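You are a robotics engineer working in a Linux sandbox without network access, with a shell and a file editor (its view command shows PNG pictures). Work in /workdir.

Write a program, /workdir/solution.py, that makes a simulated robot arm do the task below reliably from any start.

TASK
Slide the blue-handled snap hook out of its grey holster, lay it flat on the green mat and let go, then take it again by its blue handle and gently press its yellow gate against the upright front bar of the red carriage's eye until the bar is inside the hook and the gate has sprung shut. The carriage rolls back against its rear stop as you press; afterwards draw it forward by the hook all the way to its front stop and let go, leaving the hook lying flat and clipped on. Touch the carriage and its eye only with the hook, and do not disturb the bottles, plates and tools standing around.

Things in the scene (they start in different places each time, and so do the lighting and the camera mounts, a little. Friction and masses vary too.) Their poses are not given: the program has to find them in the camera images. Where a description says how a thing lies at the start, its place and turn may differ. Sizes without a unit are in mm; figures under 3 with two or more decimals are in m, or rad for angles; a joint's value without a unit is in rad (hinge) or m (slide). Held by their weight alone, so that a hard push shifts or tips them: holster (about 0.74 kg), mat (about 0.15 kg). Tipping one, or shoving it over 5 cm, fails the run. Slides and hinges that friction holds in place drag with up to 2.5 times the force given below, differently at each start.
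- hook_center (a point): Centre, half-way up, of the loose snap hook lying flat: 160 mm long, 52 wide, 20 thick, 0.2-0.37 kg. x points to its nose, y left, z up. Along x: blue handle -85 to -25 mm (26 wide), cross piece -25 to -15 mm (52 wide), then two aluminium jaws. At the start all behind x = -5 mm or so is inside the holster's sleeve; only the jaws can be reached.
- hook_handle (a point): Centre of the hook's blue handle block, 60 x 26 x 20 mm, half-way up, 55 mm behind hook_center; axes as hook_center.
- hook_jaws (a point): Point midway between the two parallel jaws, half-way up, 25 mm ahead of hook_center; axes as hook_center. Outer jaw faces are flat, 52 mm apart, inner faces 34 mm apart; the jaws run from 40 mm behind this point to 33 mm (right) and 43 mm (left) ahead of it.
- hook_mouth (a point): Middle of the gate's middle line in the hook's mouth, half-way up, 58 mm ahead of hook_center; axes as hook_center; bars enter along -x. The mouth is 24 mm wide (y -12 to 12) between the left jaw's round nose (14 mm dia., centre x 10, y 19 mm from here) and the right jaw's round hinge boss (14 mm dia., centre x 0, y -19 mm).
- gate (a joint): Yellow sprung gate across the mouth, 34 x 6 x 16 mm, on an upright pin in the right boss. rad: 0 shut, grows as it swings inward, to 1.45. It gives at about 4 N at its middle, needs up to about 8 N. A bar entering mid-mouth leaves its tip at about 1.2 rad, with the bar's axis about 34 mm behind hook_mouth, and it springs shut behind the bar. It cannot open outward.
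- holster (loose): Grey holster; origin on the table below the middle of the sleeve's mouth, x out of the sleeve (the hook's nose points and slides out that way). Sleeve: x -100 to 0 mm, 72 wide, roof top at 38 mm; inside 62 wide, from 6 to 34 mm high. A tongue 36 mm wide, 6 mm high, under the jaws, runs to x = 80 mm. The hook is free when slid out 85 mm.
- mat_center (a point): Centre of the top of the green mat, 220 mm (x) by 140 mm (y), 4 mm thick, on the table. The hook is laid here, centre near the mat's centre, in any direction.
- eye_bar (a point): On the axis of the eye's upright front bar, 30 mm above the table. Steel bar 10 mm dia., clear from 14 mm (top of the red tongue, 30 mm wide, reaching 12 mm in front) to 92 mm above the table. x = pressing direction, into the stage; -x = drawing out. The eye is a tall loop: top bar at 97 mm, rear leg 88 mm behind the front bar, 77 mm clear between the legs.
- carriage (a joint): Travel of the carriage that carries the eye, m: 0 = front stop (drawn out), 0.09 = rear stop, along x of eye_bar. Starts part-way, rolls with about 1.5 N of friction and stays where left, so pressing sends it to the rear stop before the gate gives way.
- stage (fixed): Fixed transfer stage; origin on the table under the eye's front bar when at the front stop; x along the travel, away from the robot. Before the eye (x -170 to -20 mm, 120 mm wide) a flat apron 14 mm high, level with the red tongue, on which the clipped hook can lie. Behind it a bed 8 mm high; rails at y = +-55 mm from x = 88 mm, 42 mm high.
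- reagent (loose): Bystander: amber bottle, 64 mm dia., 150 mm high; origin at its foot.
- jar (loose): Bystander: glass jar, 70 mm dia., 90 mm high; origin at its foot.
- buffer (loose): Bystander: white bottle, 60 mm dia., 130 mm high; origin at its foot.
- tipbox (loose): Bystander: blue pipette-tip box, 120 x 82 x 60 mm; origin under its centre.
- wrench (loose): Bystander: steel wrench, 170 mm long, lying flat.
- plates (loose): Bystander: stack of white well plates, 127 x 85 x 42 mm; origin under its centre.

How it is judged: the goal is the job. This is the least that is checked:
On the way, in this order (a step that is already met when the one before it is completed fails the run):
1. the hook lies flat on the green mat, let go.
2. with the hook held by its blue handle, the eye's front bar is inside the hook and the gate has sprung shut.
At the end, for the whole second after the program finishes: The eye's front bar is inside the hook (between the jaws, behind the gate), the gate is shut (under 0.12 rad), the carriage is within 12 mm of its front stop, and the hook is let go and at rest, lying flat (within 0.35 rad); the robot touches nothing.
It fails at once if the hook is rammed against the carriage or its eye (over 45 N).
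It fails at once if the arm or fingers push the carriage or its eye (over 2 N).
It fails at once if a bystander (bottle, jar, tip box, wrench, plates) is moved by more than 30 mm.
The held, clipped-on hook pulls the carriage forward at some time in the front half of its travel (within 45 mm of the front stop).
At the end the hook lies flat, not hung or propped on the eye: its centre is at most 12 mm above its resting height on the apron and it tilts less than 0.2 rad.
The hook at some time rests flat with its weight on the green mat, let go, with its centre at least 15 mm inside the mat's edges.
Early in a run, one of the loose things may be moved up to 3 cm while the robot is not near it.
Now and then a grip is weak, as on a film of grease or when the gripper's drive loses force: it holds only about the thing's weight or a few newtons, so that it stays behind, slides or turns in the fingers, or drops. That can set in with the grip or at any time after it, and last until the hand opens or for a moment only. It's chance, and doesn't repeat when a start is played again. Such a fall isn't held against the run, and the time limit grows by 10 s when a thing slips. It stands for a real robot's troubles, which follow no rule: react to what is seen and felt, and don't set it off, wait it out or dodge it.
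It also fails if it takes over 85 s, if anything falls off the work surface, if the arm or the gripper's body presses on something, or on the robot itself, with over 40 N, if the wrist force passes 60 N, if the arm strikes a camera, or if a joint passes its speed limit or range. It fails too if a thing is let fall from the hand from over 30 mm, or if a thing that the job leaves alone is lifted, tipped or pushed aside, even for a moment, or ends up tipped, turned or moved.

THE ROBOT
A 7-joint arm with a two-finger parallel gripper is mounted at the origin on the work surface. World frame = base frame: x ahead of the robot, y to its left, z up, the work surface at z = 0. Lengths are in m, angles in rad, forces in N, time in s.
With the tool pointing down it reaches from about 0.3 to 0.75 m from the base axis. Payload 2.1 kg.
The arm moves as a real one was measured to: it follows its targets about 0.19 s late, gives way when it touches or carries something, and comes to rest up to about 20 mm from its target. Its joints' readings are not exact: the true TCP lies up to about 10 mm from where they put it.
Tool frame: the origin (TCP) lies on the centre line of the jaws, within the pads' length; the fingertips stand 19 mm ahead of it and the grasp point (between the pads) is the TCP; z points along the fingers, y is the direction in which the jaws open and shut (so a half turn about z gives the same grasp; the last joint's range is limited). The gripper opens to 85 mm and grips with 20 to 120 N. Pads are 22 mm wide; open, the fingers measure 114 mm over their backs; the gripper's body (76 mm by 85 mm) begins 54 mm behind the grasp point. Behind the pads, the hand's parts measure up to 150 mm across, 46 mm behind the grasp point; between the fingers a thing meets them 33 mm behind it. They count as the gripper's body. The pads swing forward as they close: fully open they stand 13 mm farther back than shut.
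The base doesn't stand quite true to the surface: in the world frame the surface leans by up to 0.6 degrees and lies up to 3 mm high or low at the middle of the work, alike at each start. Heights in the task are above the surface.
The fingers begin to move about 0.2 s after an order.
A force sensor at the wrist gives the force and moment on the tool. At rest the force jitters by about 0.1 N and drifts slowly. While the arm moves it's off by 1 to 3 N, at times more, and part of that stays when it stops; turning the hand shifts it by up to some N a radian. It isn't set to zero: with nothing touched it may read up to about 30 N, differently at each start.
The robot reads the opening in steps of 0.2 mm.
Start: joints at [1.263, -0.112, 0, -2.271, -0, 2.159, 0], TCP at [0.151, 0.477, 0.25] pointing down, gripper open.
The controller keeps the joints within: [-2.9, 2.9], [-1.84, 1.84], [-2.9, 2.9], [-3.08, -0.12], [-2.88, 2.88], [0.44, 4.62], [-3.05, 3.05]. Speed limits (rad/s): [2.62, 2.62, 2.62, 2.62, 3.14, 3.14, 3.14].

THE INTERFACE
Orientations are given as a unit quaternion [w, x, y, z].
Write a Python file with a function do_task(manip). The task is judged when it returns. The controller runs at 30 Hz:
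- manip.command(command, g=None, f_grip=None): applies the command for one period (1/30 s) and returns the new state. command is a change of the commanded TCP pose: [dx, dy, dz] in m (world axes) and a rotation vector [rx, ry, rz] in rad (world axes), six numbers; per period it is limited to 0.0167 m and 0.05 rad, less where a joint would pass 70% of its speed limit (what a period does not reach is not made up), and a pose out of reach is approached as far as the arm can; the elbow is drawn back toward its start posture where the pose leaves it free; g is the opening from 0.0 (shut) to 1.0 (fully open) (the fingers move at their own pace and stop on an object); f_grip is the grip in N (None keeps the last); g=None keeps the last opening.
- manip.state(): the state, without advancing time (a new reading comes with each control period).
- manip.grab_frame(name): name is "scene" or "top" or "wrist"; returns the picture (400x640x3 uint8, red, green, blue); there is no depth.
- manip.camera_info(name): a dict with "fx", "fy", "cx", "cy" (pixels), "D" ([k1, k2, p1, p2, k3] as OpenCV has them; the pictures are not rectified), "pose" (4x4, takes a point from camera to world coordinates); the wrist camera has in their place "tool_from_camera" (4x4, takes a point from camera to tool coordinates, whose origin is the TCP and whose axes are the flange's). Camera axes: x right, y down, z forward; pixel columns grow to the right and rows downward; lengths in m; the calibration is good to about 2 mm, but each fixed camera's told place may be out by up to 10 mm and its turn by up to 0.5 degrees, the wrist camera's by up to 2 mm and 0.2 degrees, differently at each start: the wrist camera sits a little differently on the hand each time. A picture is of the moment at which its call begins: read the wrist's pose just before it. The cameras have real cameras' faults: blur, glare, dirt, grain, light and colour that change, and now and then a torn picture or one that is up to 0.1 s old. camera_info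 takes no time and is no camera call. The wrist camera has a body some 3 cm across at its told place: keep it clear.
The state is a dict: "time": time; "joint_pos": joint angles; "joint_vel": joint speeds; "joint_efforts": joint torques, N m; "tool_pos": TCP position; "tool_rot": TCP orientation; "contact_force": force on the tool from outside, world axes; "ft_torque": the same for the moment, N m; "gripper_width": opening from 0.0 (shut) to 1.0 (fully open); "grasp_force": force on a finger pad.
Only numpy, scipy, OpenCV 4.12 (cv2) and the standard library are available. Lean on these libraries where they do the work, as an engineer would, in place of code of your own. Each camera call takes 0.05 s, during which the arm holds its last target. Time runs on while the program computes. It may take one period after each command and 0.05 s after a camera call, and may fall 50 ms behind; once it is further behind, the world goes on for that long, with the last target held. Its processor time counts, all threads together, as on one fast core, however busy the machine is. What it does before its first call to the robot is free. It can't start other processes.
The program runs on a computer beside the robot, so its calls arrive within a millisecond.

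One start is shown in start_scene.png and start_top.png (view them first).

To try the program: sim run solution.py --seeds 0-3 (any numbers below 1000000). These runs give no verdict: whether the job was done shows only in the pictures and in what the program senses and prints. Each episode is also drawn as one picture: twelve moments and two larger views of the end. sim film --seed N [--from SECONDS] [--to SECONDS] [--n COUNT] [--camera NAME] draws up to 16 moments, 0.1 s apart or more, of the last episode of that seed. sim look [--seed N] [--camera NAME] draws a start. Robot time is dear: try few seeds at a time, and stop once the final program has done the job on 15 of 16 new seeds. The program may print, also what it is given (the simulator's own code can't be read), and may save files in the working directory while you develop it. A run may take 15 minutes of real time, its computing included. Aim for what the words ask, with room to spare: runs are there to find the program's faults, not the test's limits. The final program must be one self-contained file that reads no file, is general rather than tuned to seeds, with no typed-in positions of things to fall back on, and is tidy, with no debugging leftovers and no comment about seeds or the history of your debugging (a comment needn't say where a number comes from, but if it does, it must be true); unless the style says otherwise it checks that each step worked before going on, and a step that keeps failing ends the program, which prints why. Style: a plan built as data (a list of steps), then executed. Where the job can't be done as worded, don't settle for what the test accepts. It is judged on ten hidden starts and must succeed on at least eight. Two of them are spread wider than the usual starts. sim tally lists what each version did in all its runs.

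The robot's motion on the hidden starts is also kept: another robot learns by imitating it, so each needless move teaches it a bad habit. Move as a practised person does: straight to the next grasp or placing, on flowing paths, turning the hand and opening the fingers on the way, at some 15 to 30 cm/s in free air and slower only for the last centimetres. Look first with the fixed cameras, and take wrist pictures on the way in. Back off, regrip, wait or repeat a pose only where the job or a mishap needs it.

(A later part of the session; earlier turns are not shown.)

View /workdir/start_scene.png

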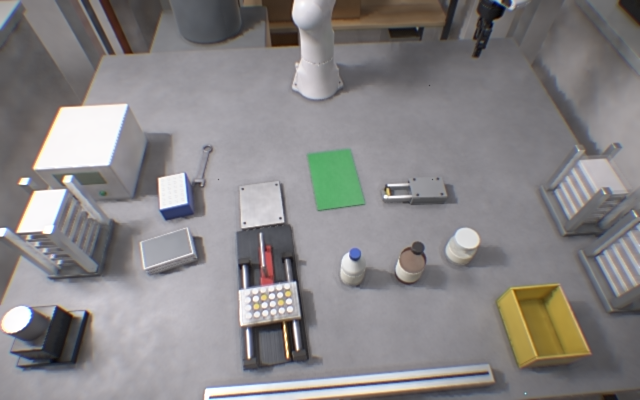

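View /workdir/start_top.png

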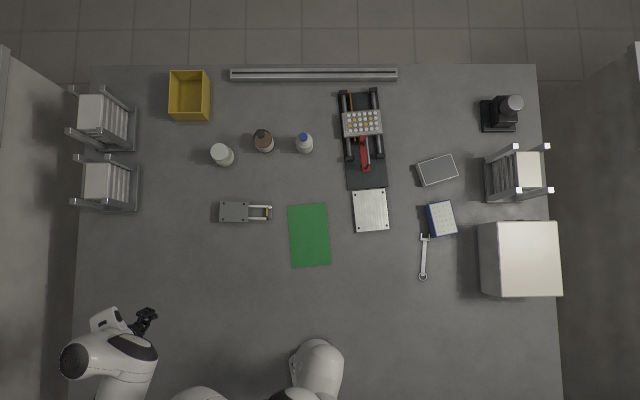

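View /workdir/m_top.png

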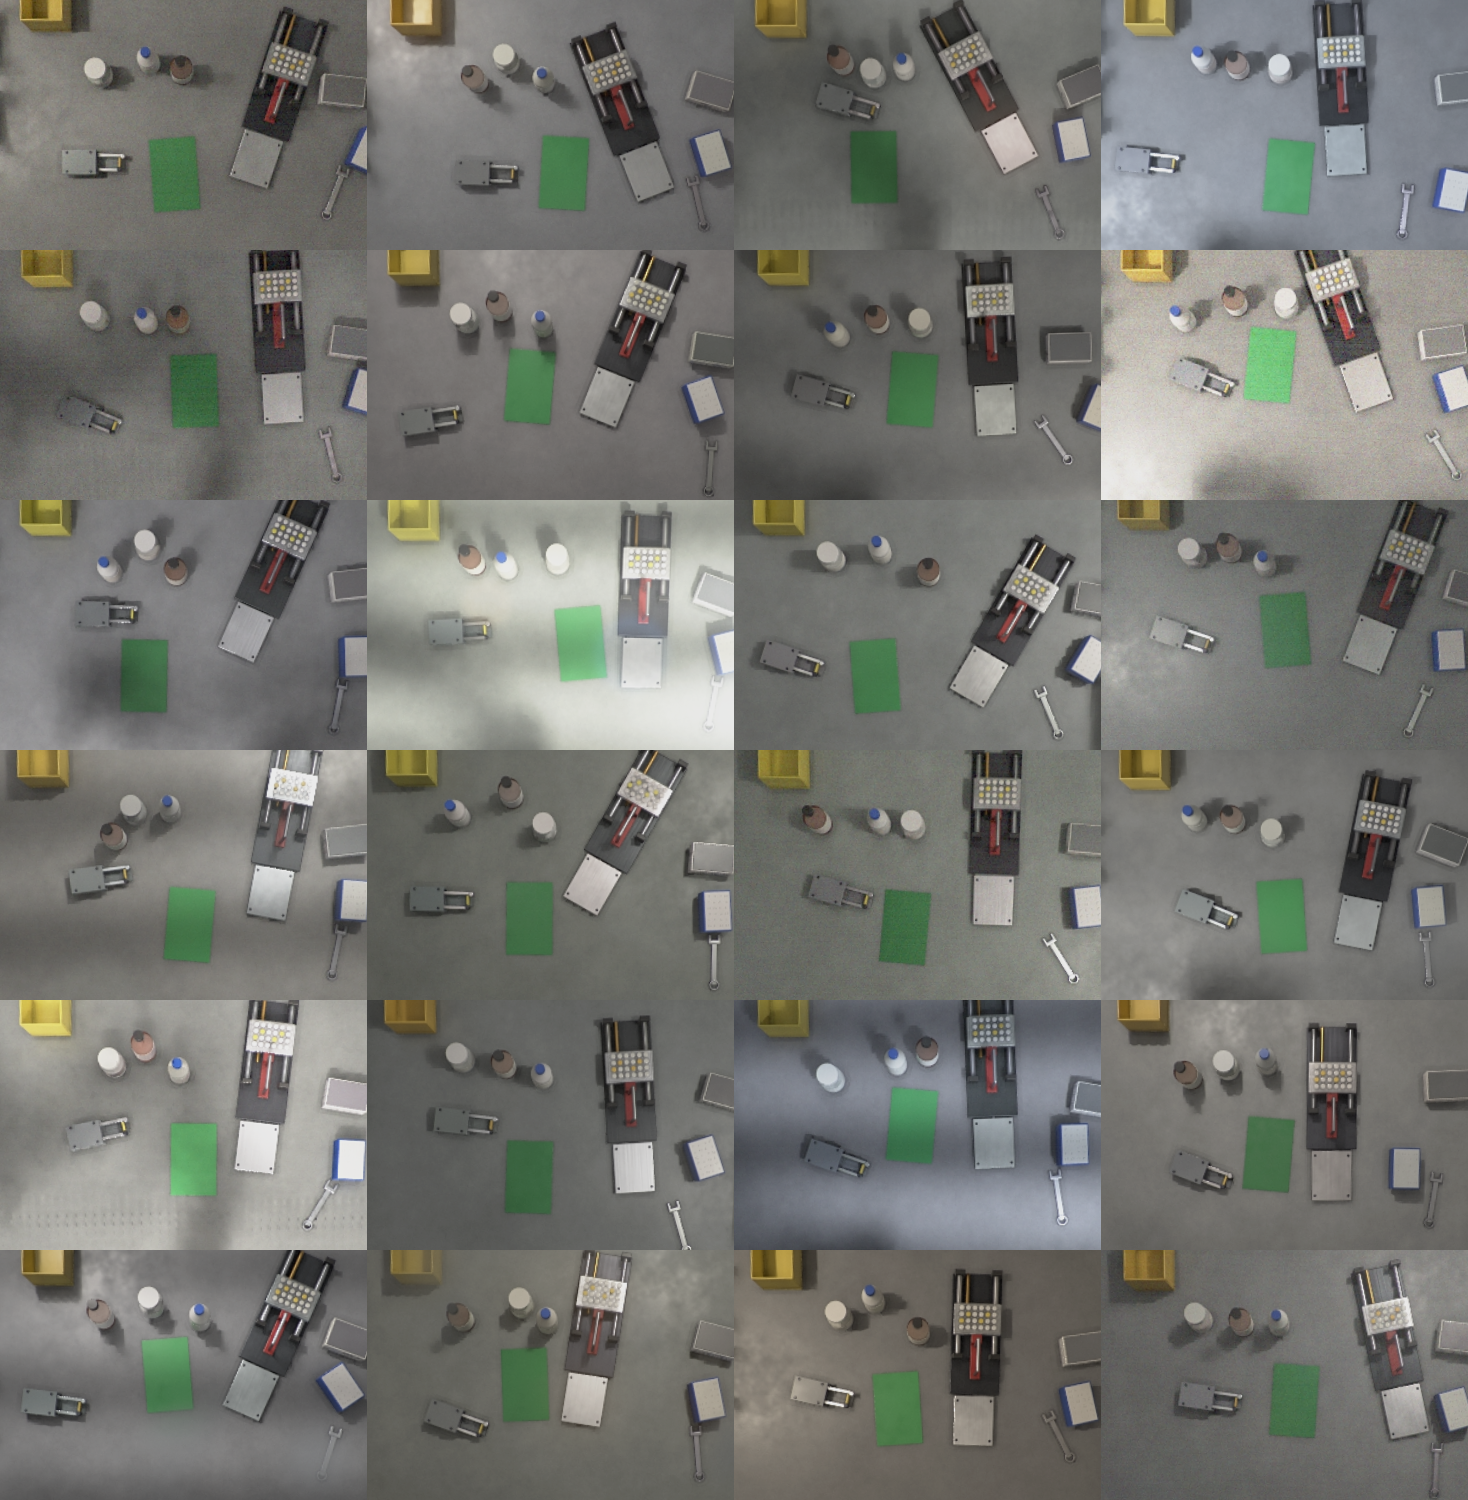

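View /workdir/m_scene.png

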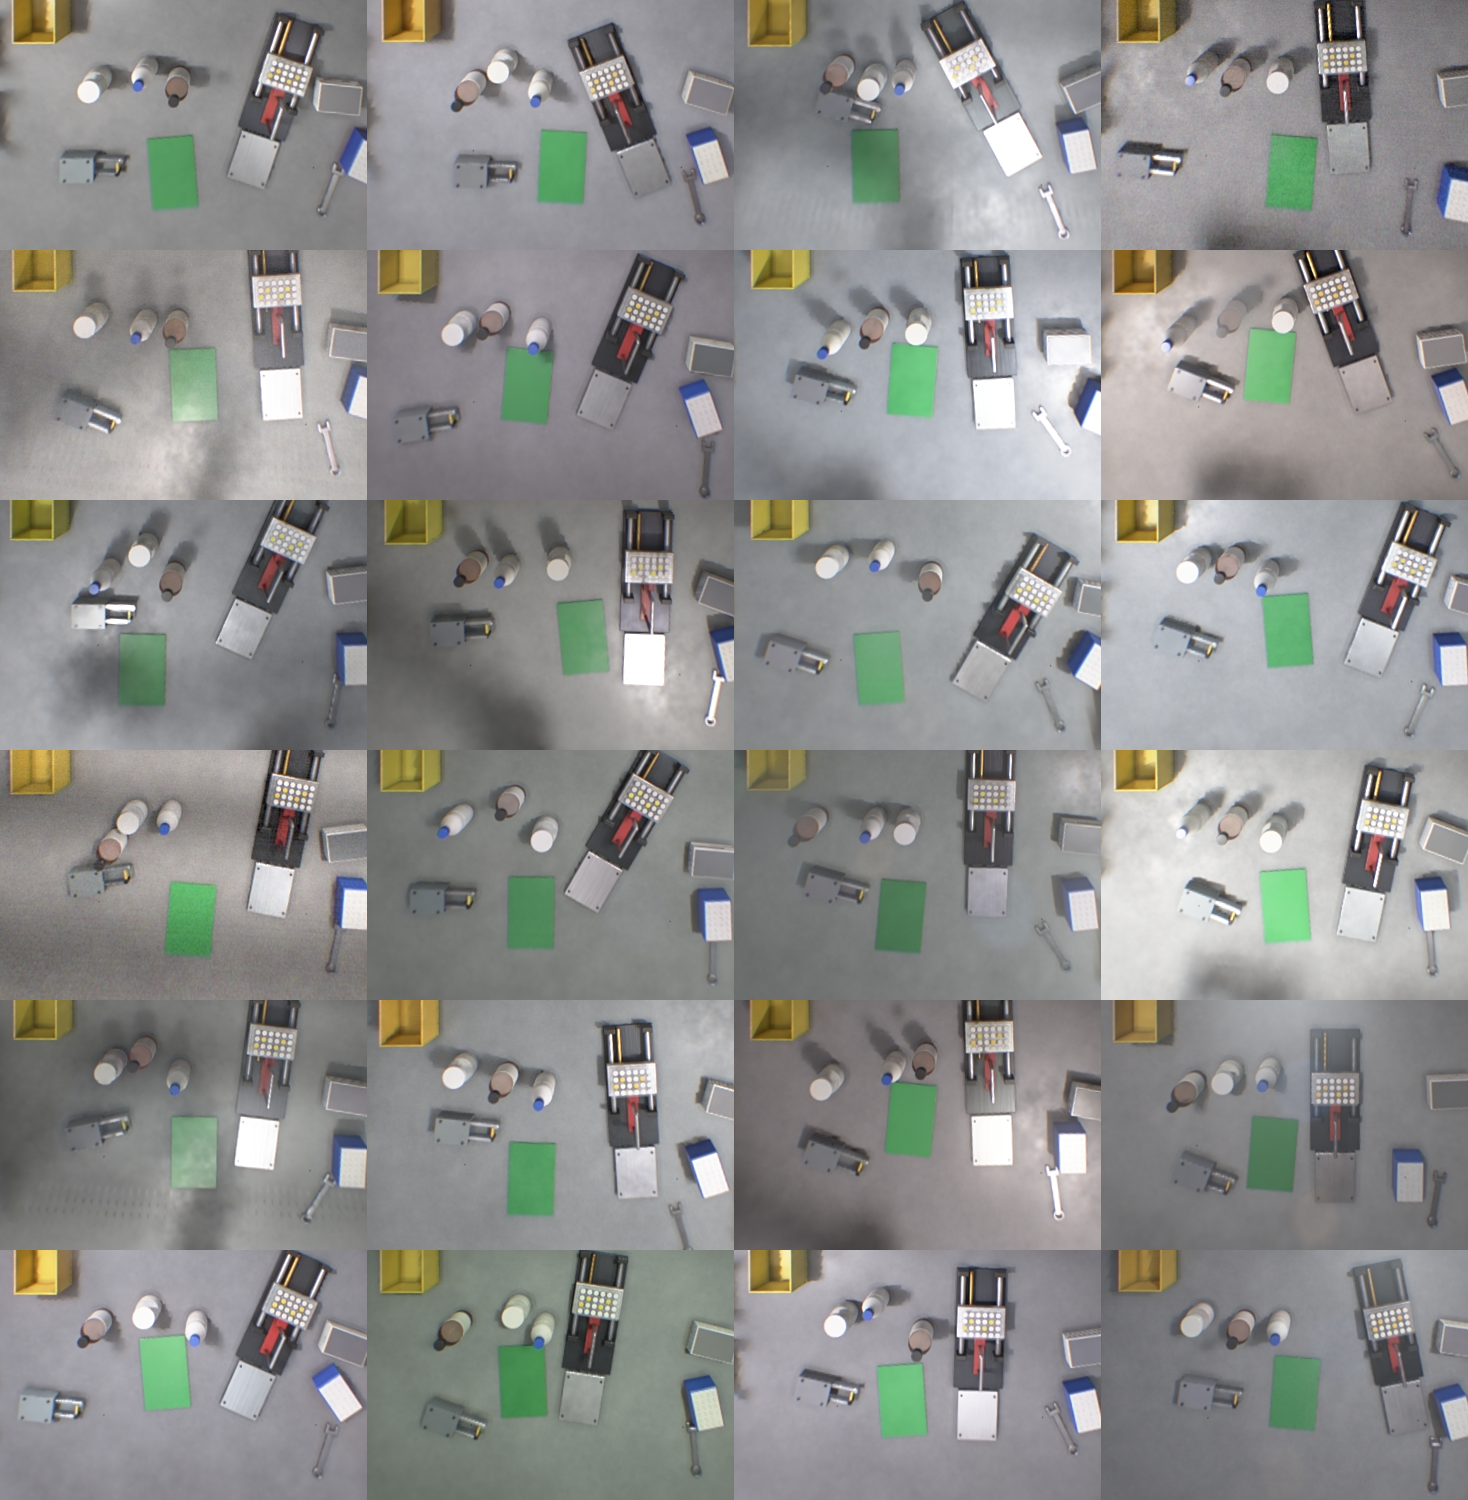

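```bash
cd /workdir; cat > probe1.py <<'E'
import numpy as np, pickle
from scipy.spatial.transform import Rotation as R
def do_task(m):
    s=m.state(); p=s['tool_pos'].copy(); r=R.from_quat(s['tool_rot'],scalar_first=True)
    log=[];pics=[]
    def go(q,yaw,T,g=None,hold=.8):
        nonlocal p,r
        r1=R.from_euler('z',yaw,degrees=True)*R.from_euler('x',np.pi)
        dv=(r1*r.inv()).as_rotvec();dp=np.array(q)-p;n=int(T*30);u0=0
        for i in range(1,n+1+int(hold*30)):
            t=min(1,i/n);u=t*t*(3-2*t)
            s=m.command(np.r_[dp,dv]*(u-u0),g=g);p=p+dp*(u-u0);r=R.from_rotvec(dv*(u-u0))*r;u0=u
            log.append((p.copy(),r.as_quat(),s))
    def pic(all=False):
        for n in ('wrist','top','scene') if all else ('wrist',):
            pics.append((n,m.state(),m.camera_info(n),m.grab_frame(n)))
    go([.428,.195,.16],-90,3.2);pic()
    go([.428,.195,.085],-90,.8,g=.8);pic(True)
    go([.431,.009,.10],19,2.2,g=.61);pic(True)
    go([.44,-.235,.10],19,1.5,g=.3);pic(True)
    go([.50,-.215,.06],19,2.0);pic(True)
    go([.45,-.232,.06],19,2.0);pic()
    go([.58,-.187,.17],19,1.2,g=1);pic()
    pickle.dump((log,pics),open('/workdir/data/p1.pkl','wb'))
E
sim run probe1.py --seeds 3; python3 - <<'E'
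import pickle,cv2,numpy as np
from scipy.spatial.transform import Rotation as R
np.set_printoptions(precision=1,suppress=True,linewidth=200)
log,pics=pickle.load(open('data/p1.pkl','rb'))
I=[p[3] for p in pics if p[0]=='wrist']+[pics[3][3]]
cv2.imwrite('m.png',cv2.resize(np.vstack([np.hstack(I[i:i+2]) for i in (0,2,4,6)])[...,::-1],None,fx=1.25,fy=1.25))
for p,q,s in log[::6]:
    print(f"{s['time']:.2f}",p*1e3,(s['tool_pos']-p)*1e3,np.degrees((R.from_quat(s['tool_rot'],scalar_first=True)*R.from_quat(q).inv()).as_rotvec()),s['contact_force'],round(s['gripper_width'],3))
E
```

View /workdir/m.png

```text
seed 3: ran (20.55 s)
  peaks (forces smoothed over 0.04 s; joint_speed as a share of its limit): {'wrist_N': 0.97, 'joint_speed': 0.5}
seed 3 drawn, picture: /workdir/pics/film_27_3.png
1 run
0.03 [151.5 476.2 248.2] [-0.1  0.1  0. ] [-0.  -0.   0.1] [ 2.8 -0.   0.2] 1.001
0.23 [155.6 472.  246.9] [-4.2  4.2  1.3] [-0.   0.   2.5] [2.6 0.  0.1] 1.001
0.43 [165.2 462.2 243.9] [-10.7  11.6   2.9] [-0.2  0.1  6.3] [ 2.1  0.6 -0. ] 1.001
0.63 [179.6 447.6 239.3] [-15.   17.8   2. ] [-0.7  0.4  9.1] [2.4 0.2 1.4] 1.001
0.83 [197.9 429.  233.4] [-17.1  23.4   0.9] [-1.   0.7 11.4] [ 2.6  2.  -1.3] 1.001
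1.03 [219.3 407.2 226.6] [-19.4  26.9   1.8] [-0.9  0.9 13.1] [ 2.1  0.9 -1.1] 1.001
1.23 [243.  383.1 219. ] [-21.5  28.9   3. ] [-0.8  1.1 14.4] [2.  0.3 0.7] 1.001
1.43 [268.2 357.5 211. ] [-23.   30.    3.7] [-0.6  1.3 15.3] [ 3.6 -0.   1.3] 1.001
1.63 [294.  331.2 202.8] [-23.4  30.    3.9] [-0.5  1.3 15.7] [ 1.9 -1.7  0.7] 1.001
1.83 [319.7 305.1 194.6] [-23.4  29.1   4.1] [-0.4  1.3 15.7] [ 2.6 -2.9  0.6] 1.001
2.03 [344.5 279.9 186.6] [-23.6  26.7   5.8] [-0.2  1.2 15.2] [ 0.9 -0.6  0.8] 1.001
2.23 [367.5 256.5 179.3] [-24.   23.6   8.6] [ 0.1  1.  14.2] [ 3.  -2.1  0.8] 1.001
2.43 [388.  235.7 172.8] [-23.2  20.4   8.6] [ 0.2  0.9 12.9] [ 2.1 -2.   1.9] 1.001
2.63 [405.1 218.3 167.3] [-22.8  15.7   5.4] [ 0.1  0.9 11.1] [ 3.7 -1.  -1.5] 1.001
2.83 [417.9 205.2 163.2] [-21.   10.7   3.1] [0.  0.9 8.8] [ 2.3 -1.2  0.6] 1.001
3.03 [425.8 197.2 160.7] [-16.4   5.9   1.9] [-0.1  0.8  6.1] [ 1.6 -1.9 -0.3] 1.001
3.23 [428. 195. 160.] [-10.6   0.4  -0.1] [-0.3  0.8  2.9] [ 2.  -1.9  0. ] 1.001
3.43 [428. 195. 160.] [-7.7 -2.5 -1.2] [-0.4  0.9  1.5] [ 1.5 -1.2  0.2] 1.001
3.63 [428. 195. 160.] [-7.1 -3.  -1.1] [-0.4  0.8  1.3] [ 1.9 -1.3 -0. ] 1.001
3.83 [428. 195. 160.] [-7.2 -2.9 -1. ] [-0.4  0.8  1.2] [ 1.7 -1.1  0.1] 1.001
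4.08 [428.  195.  159.6] [-7.1 -2.9 -0.6] [-0.5  0.8  1.2] [ 1.6 -1.1  0.1] 1.001
4.28 [428.  195.  144.6] [-6.6 -2.9 13.8] [-0.5  0.7  1.2] [ 1.8 -1.1  0.5] 0.96
4.48 [428.  195.  117.8] [-3.3 -2.1 29.8] [-0.6  0.4  1.2] [ 1.8 -0.7  1.2] 0.8
4.68 [428.  195.   93.4] [-2.  -2.2 27.6] [-0.9  0.4  1.2] [ 2.3 -1.4  0.7] 0.8
4.88 [428. 195.  85.] [-2.5 -2.5  9.1] [-1.2  0.6  1. ] [ 1.8 -0.3 -0.7] 0.8
5.08 [428. 195.  85.] [-3.  -2.8 -2.4] [-1.3  0.8  1. ] [ 2.1 -1.6 -0.3] 0.8
5.28 [428. 195.  85.] [-2.6 -2.7 -2.6] [-1.3  0.7  1. ] [ 2.  -1.3 -0. ] 0.8
5.48 [428. 195.  85.] [-2.6 -2.6 -2.6] [-1.2  0.8  1. ] [ 1.9 -1.3  0.1] 0.8
5.83 [428.  194.9  85. ] [-2.7 -2.4 -2.6] [-1.2  0.8  0.9] [ 2.  -1.3  0.1] 0.8
6.03 [428.1 189.2  85.5] [-2.7  3.3 -3.1] [-1.2  0.7 -2.5] [ 1.9 -1.1  0.1] 0.76
6.23 [428.3 176.2  86.5] [-1.7 13.3 -4.2] [-1.2  0.7 -7.5] [ 0.8 -0.9  0.2] 0.61
6.43 [428.6 157.6  88. ] [ 1.5 19.4 -6.7] [ -1.2   0.8 -11. ] [ 2.4 -1.  -0.7] 0.61
6.63 [429.  135.2  89.8] [ 3.2 22.9 -9. ] [ -1.2   1.  -13.4] [3.  0.2 0.4] 0.61
6.83 [429.4 110.4  91.8] [ 3.5 25.7 -9.1] [ -1.1   1.  -14.9] [ 2.  -0.8 -0.7] 0.61
7.03 [429.8  85.2  93.9] [ 3.4 26.8 -8.4] [ -0.9   0.9 -15.3] [ 2.9 -1.9 -0.4] 0.61
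7.23 [430.2  61.   95.8] [ 3.5 25.2 -7.8] [ -0.8   0.9 -14.8] [ 3.5 -1.5 -0.4] 0.61
7.43 [430.5  39.7  97.5] [ 3.6 22.1 -7.3] [ -0.6   0.9 -13.4] [ 3.3 -0.9 -0.7] 0.61
7.63 [430.8  22.8  98.9] [ 3.7 17.9 -6.8] [ -0.5   0.8 -11. ] [ 3.1 -0.3 -0.1] 0.61
7.83 [431.   12.   99.8] [ 3.8 12.3 -6.3] [-0.4  0.7 -7.6] [ 3.  -2.1  0.3] 0.61
8.03 [431.   9. 100.] [ 4.   5.5 -5.7] [-0.3  0.6 -3.3] [ 2.6 -1.3  0.2] 0.61
8.23 [431.   9. 100.] [ 3.9  2.4 -5.5] [-0.3  0.6 -1.4] [ 2.7 -0.6  0. ] 0.61
8.43 [431.   9. 100.] [ 3.8  1.9 -5.6] [-0.3  0.6 -1.1] [ 2.9 -0.8  0.1] 0.61
8.63 [431.   9. 100.] [ 3.8  1.8 -5.6] [-0.3  0.6 -1. ] [ 2.8 -0.5 -0.3] 0.61
8.98 [431.    8.6 100. ] [ 3.8  2.2 -5.6] [-0.3  0.6 -1. ] [ 2.9 -0.7 -0.1] 0.61
9.18 [431.6  -6.9 100. ] [ 3.3 16.4 -5.6] [-0.3  0.6 -1. ] [ 3.  -0.2 -0.1] 0.569
9.38 [432.8 -40.3 100. ] [ 2.1 35.5 -5.6] [-0.2  0.6 -0.8] [ 2.1  0.  -0. ] 0.3
9.58 [434.5 -84.8 100. ] [-1.2 45.7 -5.5] [-0.2  0.6 -0.8] [ 2.6 -0.8  1.2] 0.3
9.78 [ 436.2 -133.2  100. ] [-5.2 47.8 -2.7] [-0.3  0.2 -0.8] [ 2.1 -0.3  0.5] 0.3
9.98 [ 437.9 -178.8  100. ] [-6.1 44.9  1.8] [-0.4 -0.6 -0.8] [ 2.7 -1.7 -1.6] 0.3
10.18 [ 439.2 -214.6  100. ] [-5.7 35.9  2.3] [-0.6 -1.1 -0.8] [ 2.5 -0.8 -0.5] 0.3
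10.38 [ 439.9 -233.6  100. ] [-5.  20.2  1. ] [-0.8 -0.9 -0.8] [ 2.6 -0.3  0.1] 0.3
10.58 [ 440. -235.  100.] [-4.   2.5 -0.3] [-1.  -0.7 -0.8] [ 3.1 -1.3 -0.2] 0.3
10.78 [ 440. -235.  100.] [-3.1  0.3 -1.3] [-1.  -0.6 -0.8] [ 2.6 -0.6 -0.2] 0.3
10.98 [ 440. -235.  100.] [-2.1  2.2 -1.5] [-0.8 -0.6 -0.6] [ 2.9 -0.7  0.1] 0.3
11.18 [ 440. -235.  100.] [-2.   2.4 -1.7] [-0.7 -0.7 -0.6] [ 2.9 -0.5  0. ] 0.3
11.53 [ 440.8 -234.7   99.5] [-2.7  2.2 -1.3] [-0.6 -0.7 -0.7] [ 2.6 -0.7  0. ] 0.3
11.73 [ 444.4 -233.5   97. ] [-5.6  1.7  1.1] [-0.5 -0.8 -0.6] [ 2.7 -0.6 -0.1] 0.3
11.93 [ 450.5 -231.5   93. ] [-8.9  1.2  3.8] [-0.5 -0.7 -0.3] [ 3.3 -0.6  0.2] 0.3
12.13 [ 458.3 -228.9   87.8] [-11.7   0.8   5.4] [-0.4 -0.6  0.2] [ 3.2 -0.6  0.5] 0.3
12.33 [ 467. -226.   82.] [-13.9   0.3   6.3] [-0.3 -0.3  0.8] [ 2.8 -1.1  0.4] 0.3
12.53 [ 476. -223.   76.] [-15.1   0.    6.8] [-0.3 -0.1  1.2] [ 2.7 -1.2  0.5] 0.3
12.73 [ 484.4 -220.2   70.4] [-15.3   0.4   6.6] [-0.2  0.1  1.3] [ 3.1 -0.2 -0.1] 0.3
12.93 [ 491.7 -217.8   65.5] [-14.5   1.    5.9] [-0.1  0.3  1.3] [ 3.3 -0.1 -0.2] 0.3
13.13 [ 497.1 -216.    61.9] [-12.8   1.6   4.5] [-0.   0.4  1.3] [ 2.8 -0.7  0.5] 0.3
13.33 [ 499.8 -215.1   60.1] [-10.2   2.4   2.6] [0.1 0.5 1.3] [ 2.5 -0.9  0.6] 0.3
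13.53 [ 500. -215.   60.] [-7.4  3.   0.5] [0.1 0.5 1.2] [ 2.7 -0.8 -0.4] 0.3
13.73 [ 500. -215.   60.] [-6.7  2.9  0.2] [0.2 0.5 1.2] [ 2.8 -0.8  0.2] 0.3
13.93 [ 500. -215.   60.] [-6.6  2.7  0.3] [0.2 0.4 1.1] [ 2.7 -0.7  0.1] 0.3
14.13 [ 500. -215.   60.] [-6.5  3.   0.2] [0.3 0.4 1.1] [ 2.6 -0.6  0.1] 0.3
14.48 [ 499.4 -215.2   60. ] [-5.8  3.4  0.2] [0.4 0.4 1. ] [ 2.8 -0.7  0. ] 0.3
14.68 [ 496.3 -216.3   60. ] [-2.8  4.2  0.2] [0.4 0.4 1. ] [ 2.7 -0.6  0.2] 0.3
14.88 [ 491.2 -218.    60. ] [1.4 4.1 0.1] [0.4 0.4 0.7] [ 2.5 -0.6  0.3] 0.3
15.08 [ 484.8 -220.2   60. ] [ 6.1  3.2 -0.1] [0.5 0.4 0.3] [ 2.7 -1.   0.4] 0.3
15.28 [ 477.5 -222.7   60. ] [ 8.7  2.9 -2.5] [ 0.6  0.6 -0.1] [ 2.5 -0.8  0.1] 0.3
15.48 [ 470.  -225.2   60. ] [10.4  2.6 -5.9] [ 0.6  0.7 -0.7] [ 3.2 -0.6  0.2] 0.3
15.68 [ 463.  -227.6   60. ] [11.1  2.4 -8.1] [ 0.6  0.8 -1.2] [ 3.4 -0.5 -0.1] 0.3
15.88 [ 456.9 -229.7   60. ] [10.4  2.1 -8. ] [ 0.6  0.8 -1.4] [ 3.  -0.8 -0.2] 0.3
16.08 [ 452.4 -231.2   60. ] [ 8.8  1.6 -7.4] [ 0.6  0.8 -1.4] [ 2.6 -0.5 -0.8] 0.3
16.28 [ 450.2 -231.9   60. ] [ 6.4  1.1 -7.2] [ 0.7  0.8 -1.4] [ 3.1 -0.9  0.4] 0.3
16.48 [ 450. -232.   60.] [ 4.2  0.8 -7. ] [ 0.7  0.8 -1.4] [ 2.9 -0.8 -0. ] 0.3
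16.68 [ 450. -232.   60.] [ 4.   1.  -6.8] [ 0.7  0.8 -1.4] [ 3.  -0.8 -0. ] 0.3
16.88 [ 450. -232.   60.] [ 4.1  1.2 -6.8] [ 0.7  0.8 -1.3] [ 2.9 -0.7 -0.2] 0.3
17.08 [ 450. -232.   60.] [ 4.   1.2 -6.9] [ 0.7  0.8 -1.3] [ 2.9 -0.6  0. ] 0.3
17.33 [ 454.5 -230.5   63.8] [ -0.4  -0.4 -10.6] [ 0.7  0.8 -1.3] [ 2.9 -0.8 -0.2] 0.3
17.53 [ 474.5 -223.5   80.7] [-17.2  -5.1 -24.5] [ 0.6  0.4 -0.9] [ 1.8 -1.2 -0.9] 0.515
17.73 [ 504.2 -213.2  105.9] [-28.6  -9.7 -34.2] [ 0.5 -0.7  0.2] [ 3.1 -0.5 -0.5] 0.853
17.93 [ 536.3 -202.1  133. ] [-30.8 -10.7 -34.2] [ 0.6 -1.   0.6] [ 2.6 -0.4 -0.4] 1.001
18.13 [ 563.6 -192.7  156.1] [-26.3  -6.8 -26.8] [ 0.7 -1.3  0.8] [ 3.2 -1.7  0.8] 1.001
18.33 [ 578.8 -187.4  169. ] [-17.2  -1.4 -12. ] [ 0.7 -1.5  0.8] [3.  0.9 1.6] 1.001
18.53 [ 580. -187.  170.] [-4.6  2.7  0.4] [ 0.7 -1.6  0.8] [ 3.9 -0.2  0.8] 1.001
18.73 [ 580. -187.  170.] [-2.1  2.5 -1.2] [ 0.8 -1.4  0.8] [ 3.1 -0.5 -0.2] 1.001
18.93 [ 580. -187.  170.] [-2.2  2.5 -3.3] [ 0.8 -1.2  0.8] [ 2.8 -0.8  0.1] 1.001
19.13 [ 580. -187.  170.] [-1.9  2.4 -3.1] [ 0.8 -1.3  0.8] [ 3.  -0.4  0.1] 1.001
```

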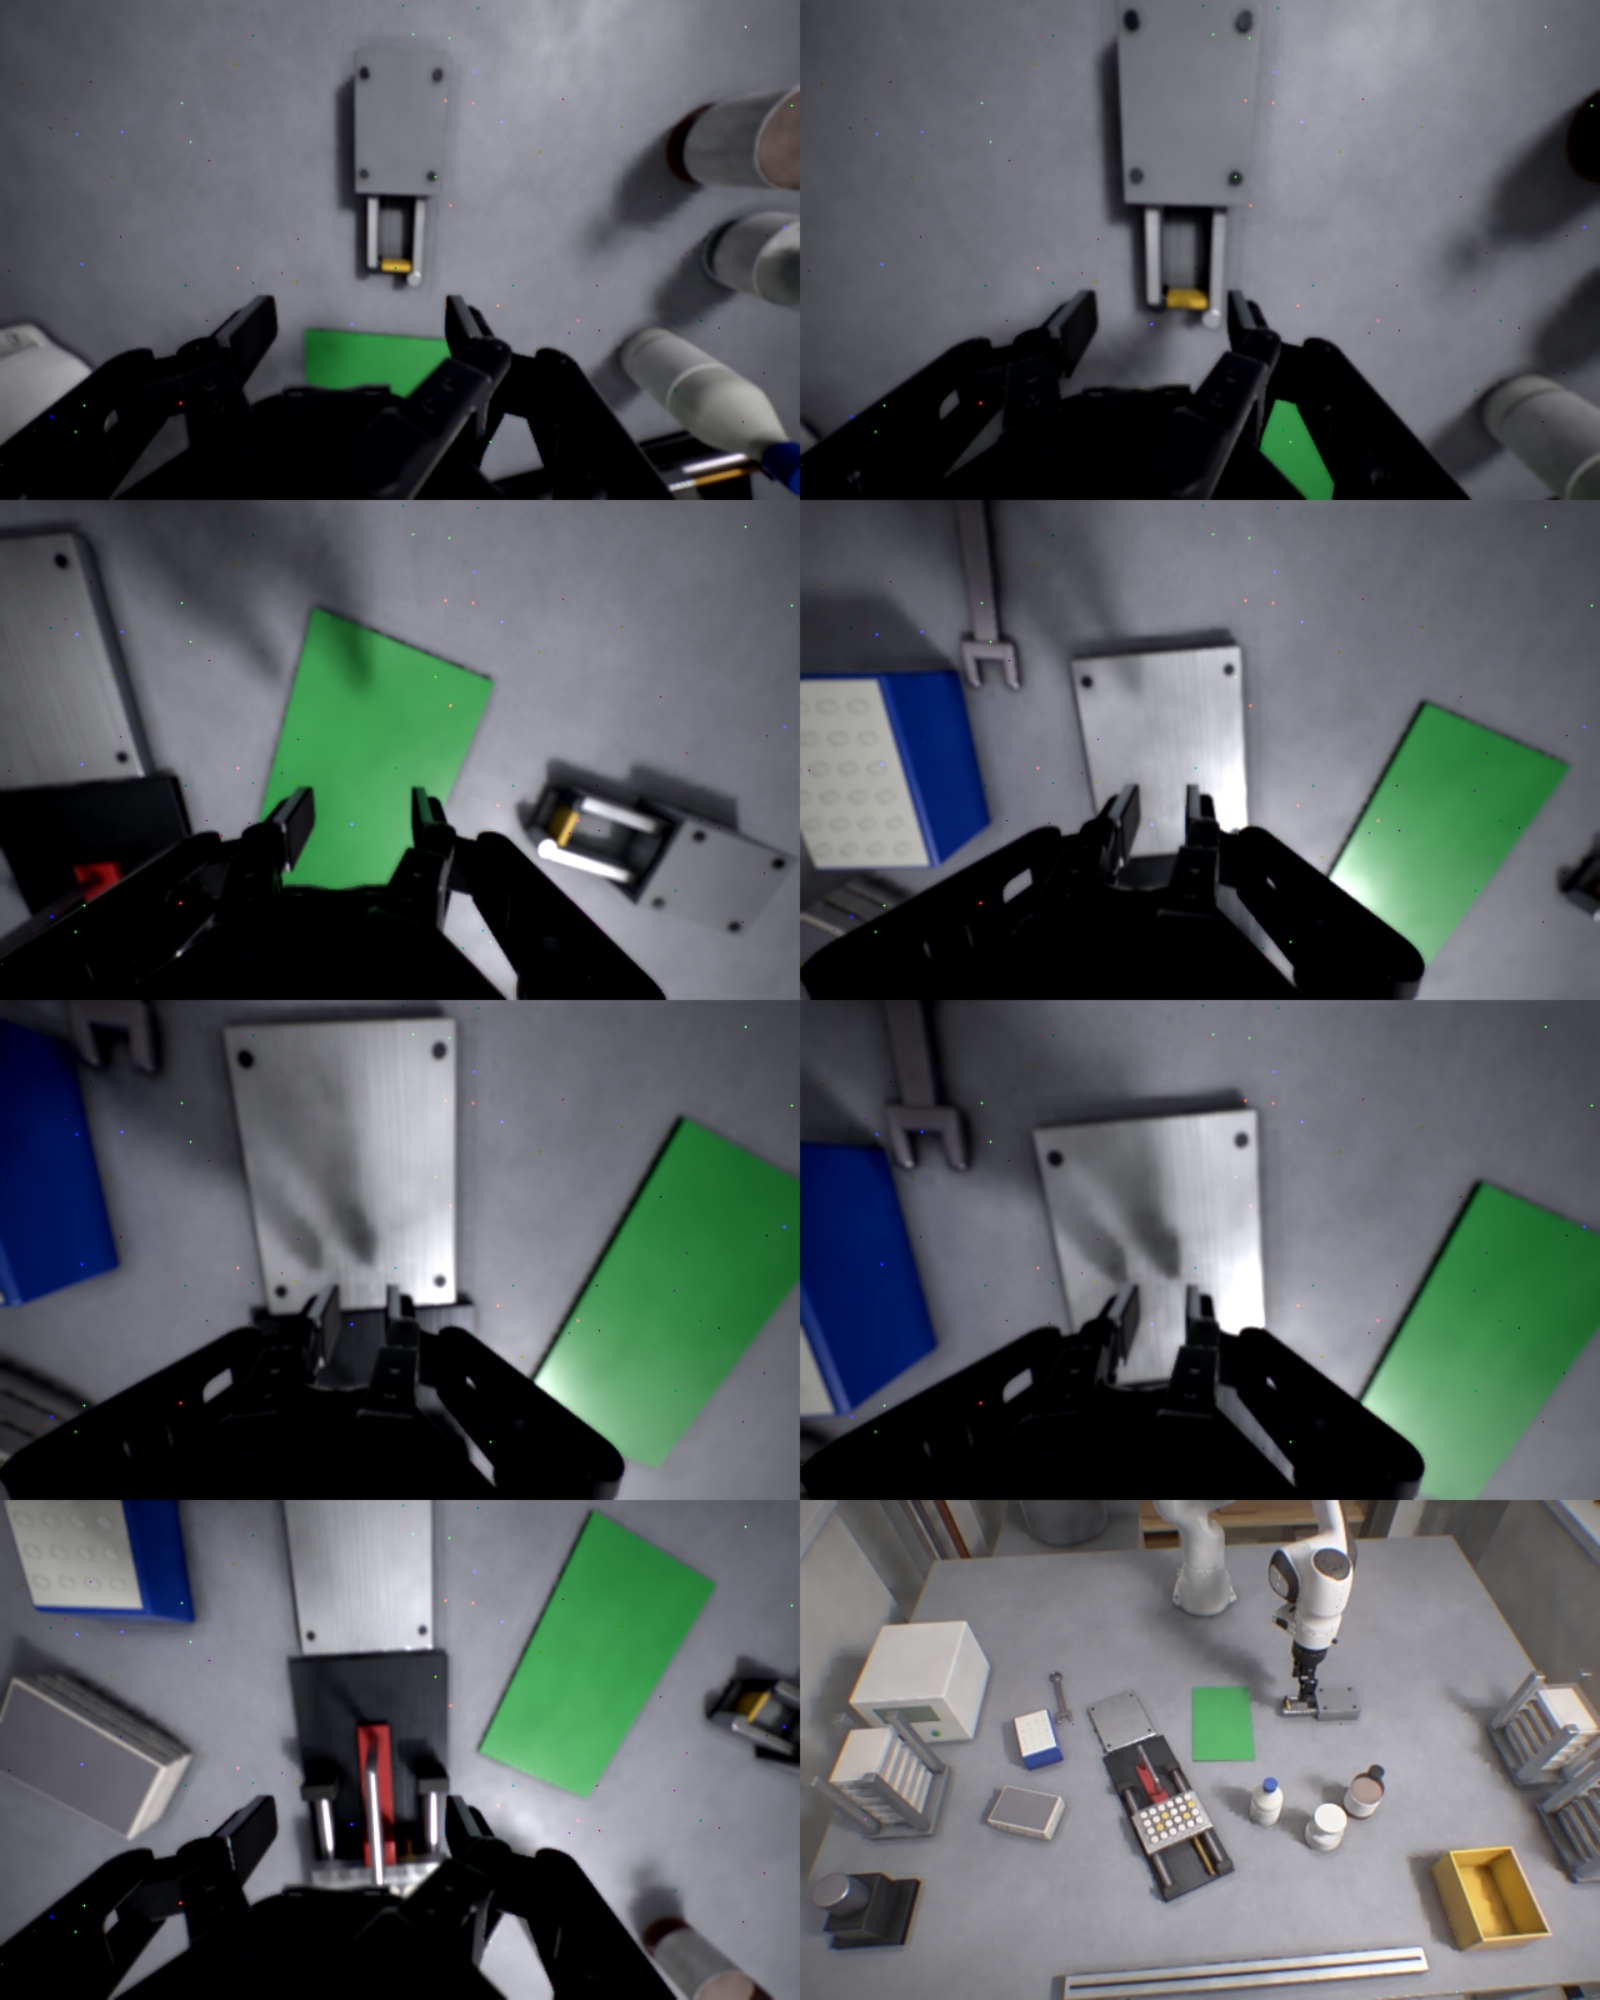

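```bash
cd /workdir; cat > u.py <<'E'
import pickle,cv2,numpy as np
from scipy.spatial.transform import Rotation as R
np.set_printoptions(precision=3,suppress=True,linewidth=200)
def campose(info,s):
    if 'pose' in info: return info['pose']
    T=np.eye(4);T[:3,:3]=R.from_quat(s['tool_rot'],scalar_first=True).as_matrix();T[:3,3]=s['tool_pos'];return T@info['tool_from_camera']
def ortho(info,s,img,o,yaw,xr,yr,res,grid=.02):
    X,Y=np.meshgrid(np.arange(xr[0],xr[1],res),np.arange(yr[1],yr[0],-res))
    P=R.from_euler('z',yaw,degrees=True).apply(np.stack([X,Y,X*0],-1).reshape(-1,3))+o
    T=np.linalg.inv(campose(info,s));P=P@T[:3,:3].T+T[:3,3]
    K=np.array([[info['fx'],0,info['cx']],[0,info['fy'],info['cy']],[0,0,1]])
    uv=cv2.projectPoints(P,np.zeros(3),np.zeros(3),K,info['D'])[0].reshape(*X.shape,2).astype('f4')
    im=cv2.remap(img,uv,None,cv2.INTER_CUBIC)
    im=(255*(im/255.)**.7).astype('u1')
    if grid: im[(abs(X/grid-np.round(X/grid))*grid<res*.9)&(abs(Y/grid-np.round(Y/grid))*grid<res*.9)]=(0,255,255)
    return im
DH=[(0,.333,0),(0,0,-1),(0,.316,1),(.0825,0,1),(-.0825,.384,-1),(0,0,1),(.088,0,1)]
def jac(q,p):
    T=np.eye(4);J=[]
    for (a,d,al),t in zip(DH,q):
        ca,sa,c,s=1-abs(al),al,np.cos(t),np.sin(t)
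        T=T@np.array([[c,-s,0,a],[s*ca,c*ca,-sa,-d*sa],[s*sa,c*sa,ca,d*ca],[0,0,0,1]])
        J.append(np.r_[np.cross(T[:3,2],p-T[:3,3]),T[:3,2]])
    return np.array(J).T,T
E
python3 - <<'E'
from u import *
log,pics=pickle.load(open('data/p1.pkl','rb'))
W=[p for p in pics if p[0]=='wrist']
f=lambda k,*a:ortho(W[k][2],W[k][1],W[k][3],*a)
A=np.hstack([f(0,[.428,.195,.026],-90,(-.16,.08),(-.06,.06),.0003),f(1,[.428,.195,.026],-90,(-.16,.08),(-.06,.06),.0003)])
B=f(6,[.524,-.206,.014],19,(-.2,.28),(-.1,.1),.0003)
C=f(4,[.524,-.206,.014],19,(-.2,.28),(-.1,.1),.0003)
cv2.imwrite('m.png',np.vstack([A[:,:1600],B[:,:1600],C[:,:1600]])[...,::-1])
for i in (0,150,300,500):
    s=log[i][2];J,T=jac(s['joint_pos'],s['tool_pos']);print(T[:3,:3].T@(s['tool_pos']-T[:3,3]),s['joint_pos'])
for dl in range(0,5):
  A=[];b=[]
  V=np.array([l[2]['joint_vel'] for l in log]);Ac=np.gradient(cv2.GaussianBlur(V,(1,7),0),axis=0)*30
  for i in range(5,len(log)):
    p,q,_=log[i-dl];s=log[i][2]
    v=s['joint_vel']
    if (abs(v[[0,1,3,5,6]])>.012).sum()<5: continue
    J,_=jac(s['joint_pos'],s['tool_pos']);w=np.array([1,1,1,.3,.3,.3])
    e=np.r_[p-s['tool_pos'],(R.from_quat(q)*R.from_quat(s['tool_rot'],scalar_first=True).inv()).as_rotvec()]
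    A.append(np.hstack([J*v,J*np.tanh(v/.008),J*Ac[i],J])*w[:,None]);b.append(e*w)
  A=np.vstack(A);b=np.hstack(b);x=np.linalg.lstsq(A,b,rcond=None)[0];print(dl,len(b)//6,(A@x-b).reshape(-1,6).std(0)*1e3);print(x.reshape(4,7)*1e3)
E
```

View /workdir/m.png

```text
[-0.    -0.     0.261] [ 1.263 -0.107 -0.    -2.271 -0.     2.159  0.   ]
[-0.     0.     0.261] [ 0.534  0.122 -0.103 -2.494 -0.005  2.594  1.99 ]
[ 0.    -0.     0.261] [-0.193  0.105 -0.257 -2.469  0.04   2.591 -0.799]
[ 0.    -0.     0.261] [-0.423  0.287 -0.045 -2.352  0.036  2.621 -0.809]
0 114 [2.46  1.634 2.537 1.898 1.483 0.854]
[[189.998 228.287 153.079 217.257 208.364 279.726 196.731]
 [  1.965  11.714   0.118  12.645  10.916  12.161  20.504]
 [ 19.498  17.641  13.045  11.6   -23.696  17.386  10.076]
 [  3.458 -12.3    -3.705  -8.499  -6.649  -0.836   4.238]]
1 114 [2.454 1.617 2.537 1.926 1.491 0.854]
[[156.334 201.818 124.175 188.427 171.224 250.876 163.177]
 [  1.939  11.668   0.433  12.623  11.181  12.147  20.504]
 [ 13.682  13.352   9.694   7.559 -27.507  13.738   4.618]
 [  2.821 -11.636  -3.186  -7.563  -6.533  -1.2     4.23 ]]
2 114 [2.438 1.617 2.546 1.951 1.503 0.86 ]
[[122.57  174.221  96.199 158.394 135.318 220.933 129.525]
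 [  1.956  11.632   0.595  12.635  11.429  12.101  20.462]
 [  8.756   9.386   7.315   3.911 -29.867  10.361   0.146]
 [  2.195 -11.08   -2.65   -6.774  -6.415  -1.493   4.208]]
3 114 [2.409 1.611 2.557 1.972 1.516 0.865]
[[ 88.758 145.621  68.694 127.257  99.603 190.001  95.853]
 [  1.998  11.594   0.612  12.669  11.699  12.017  20.367]
 [  4.857   5.846   5.676   0.777 -31.042   7.345  -3.339]
 [  1.546 -10.643  -2.076  -6.145  -6.295  -1.708   4.168]]
4 114 [2.365 1.591 2.563 1.989 1.526 0.865]
[[ 54.965 116.178  40.925  95.188  63.192 158.195  62.236]
 [  2.048  11.538   0.519  12.708  12.015  11.897  20.205]
 [  2.115   2.833   4.584  -1.727 -31.239   4.786  -5.836]
 [  0.862 -10.331  -1.467  -5.684  -6.17   -1.843   4.105]]
```

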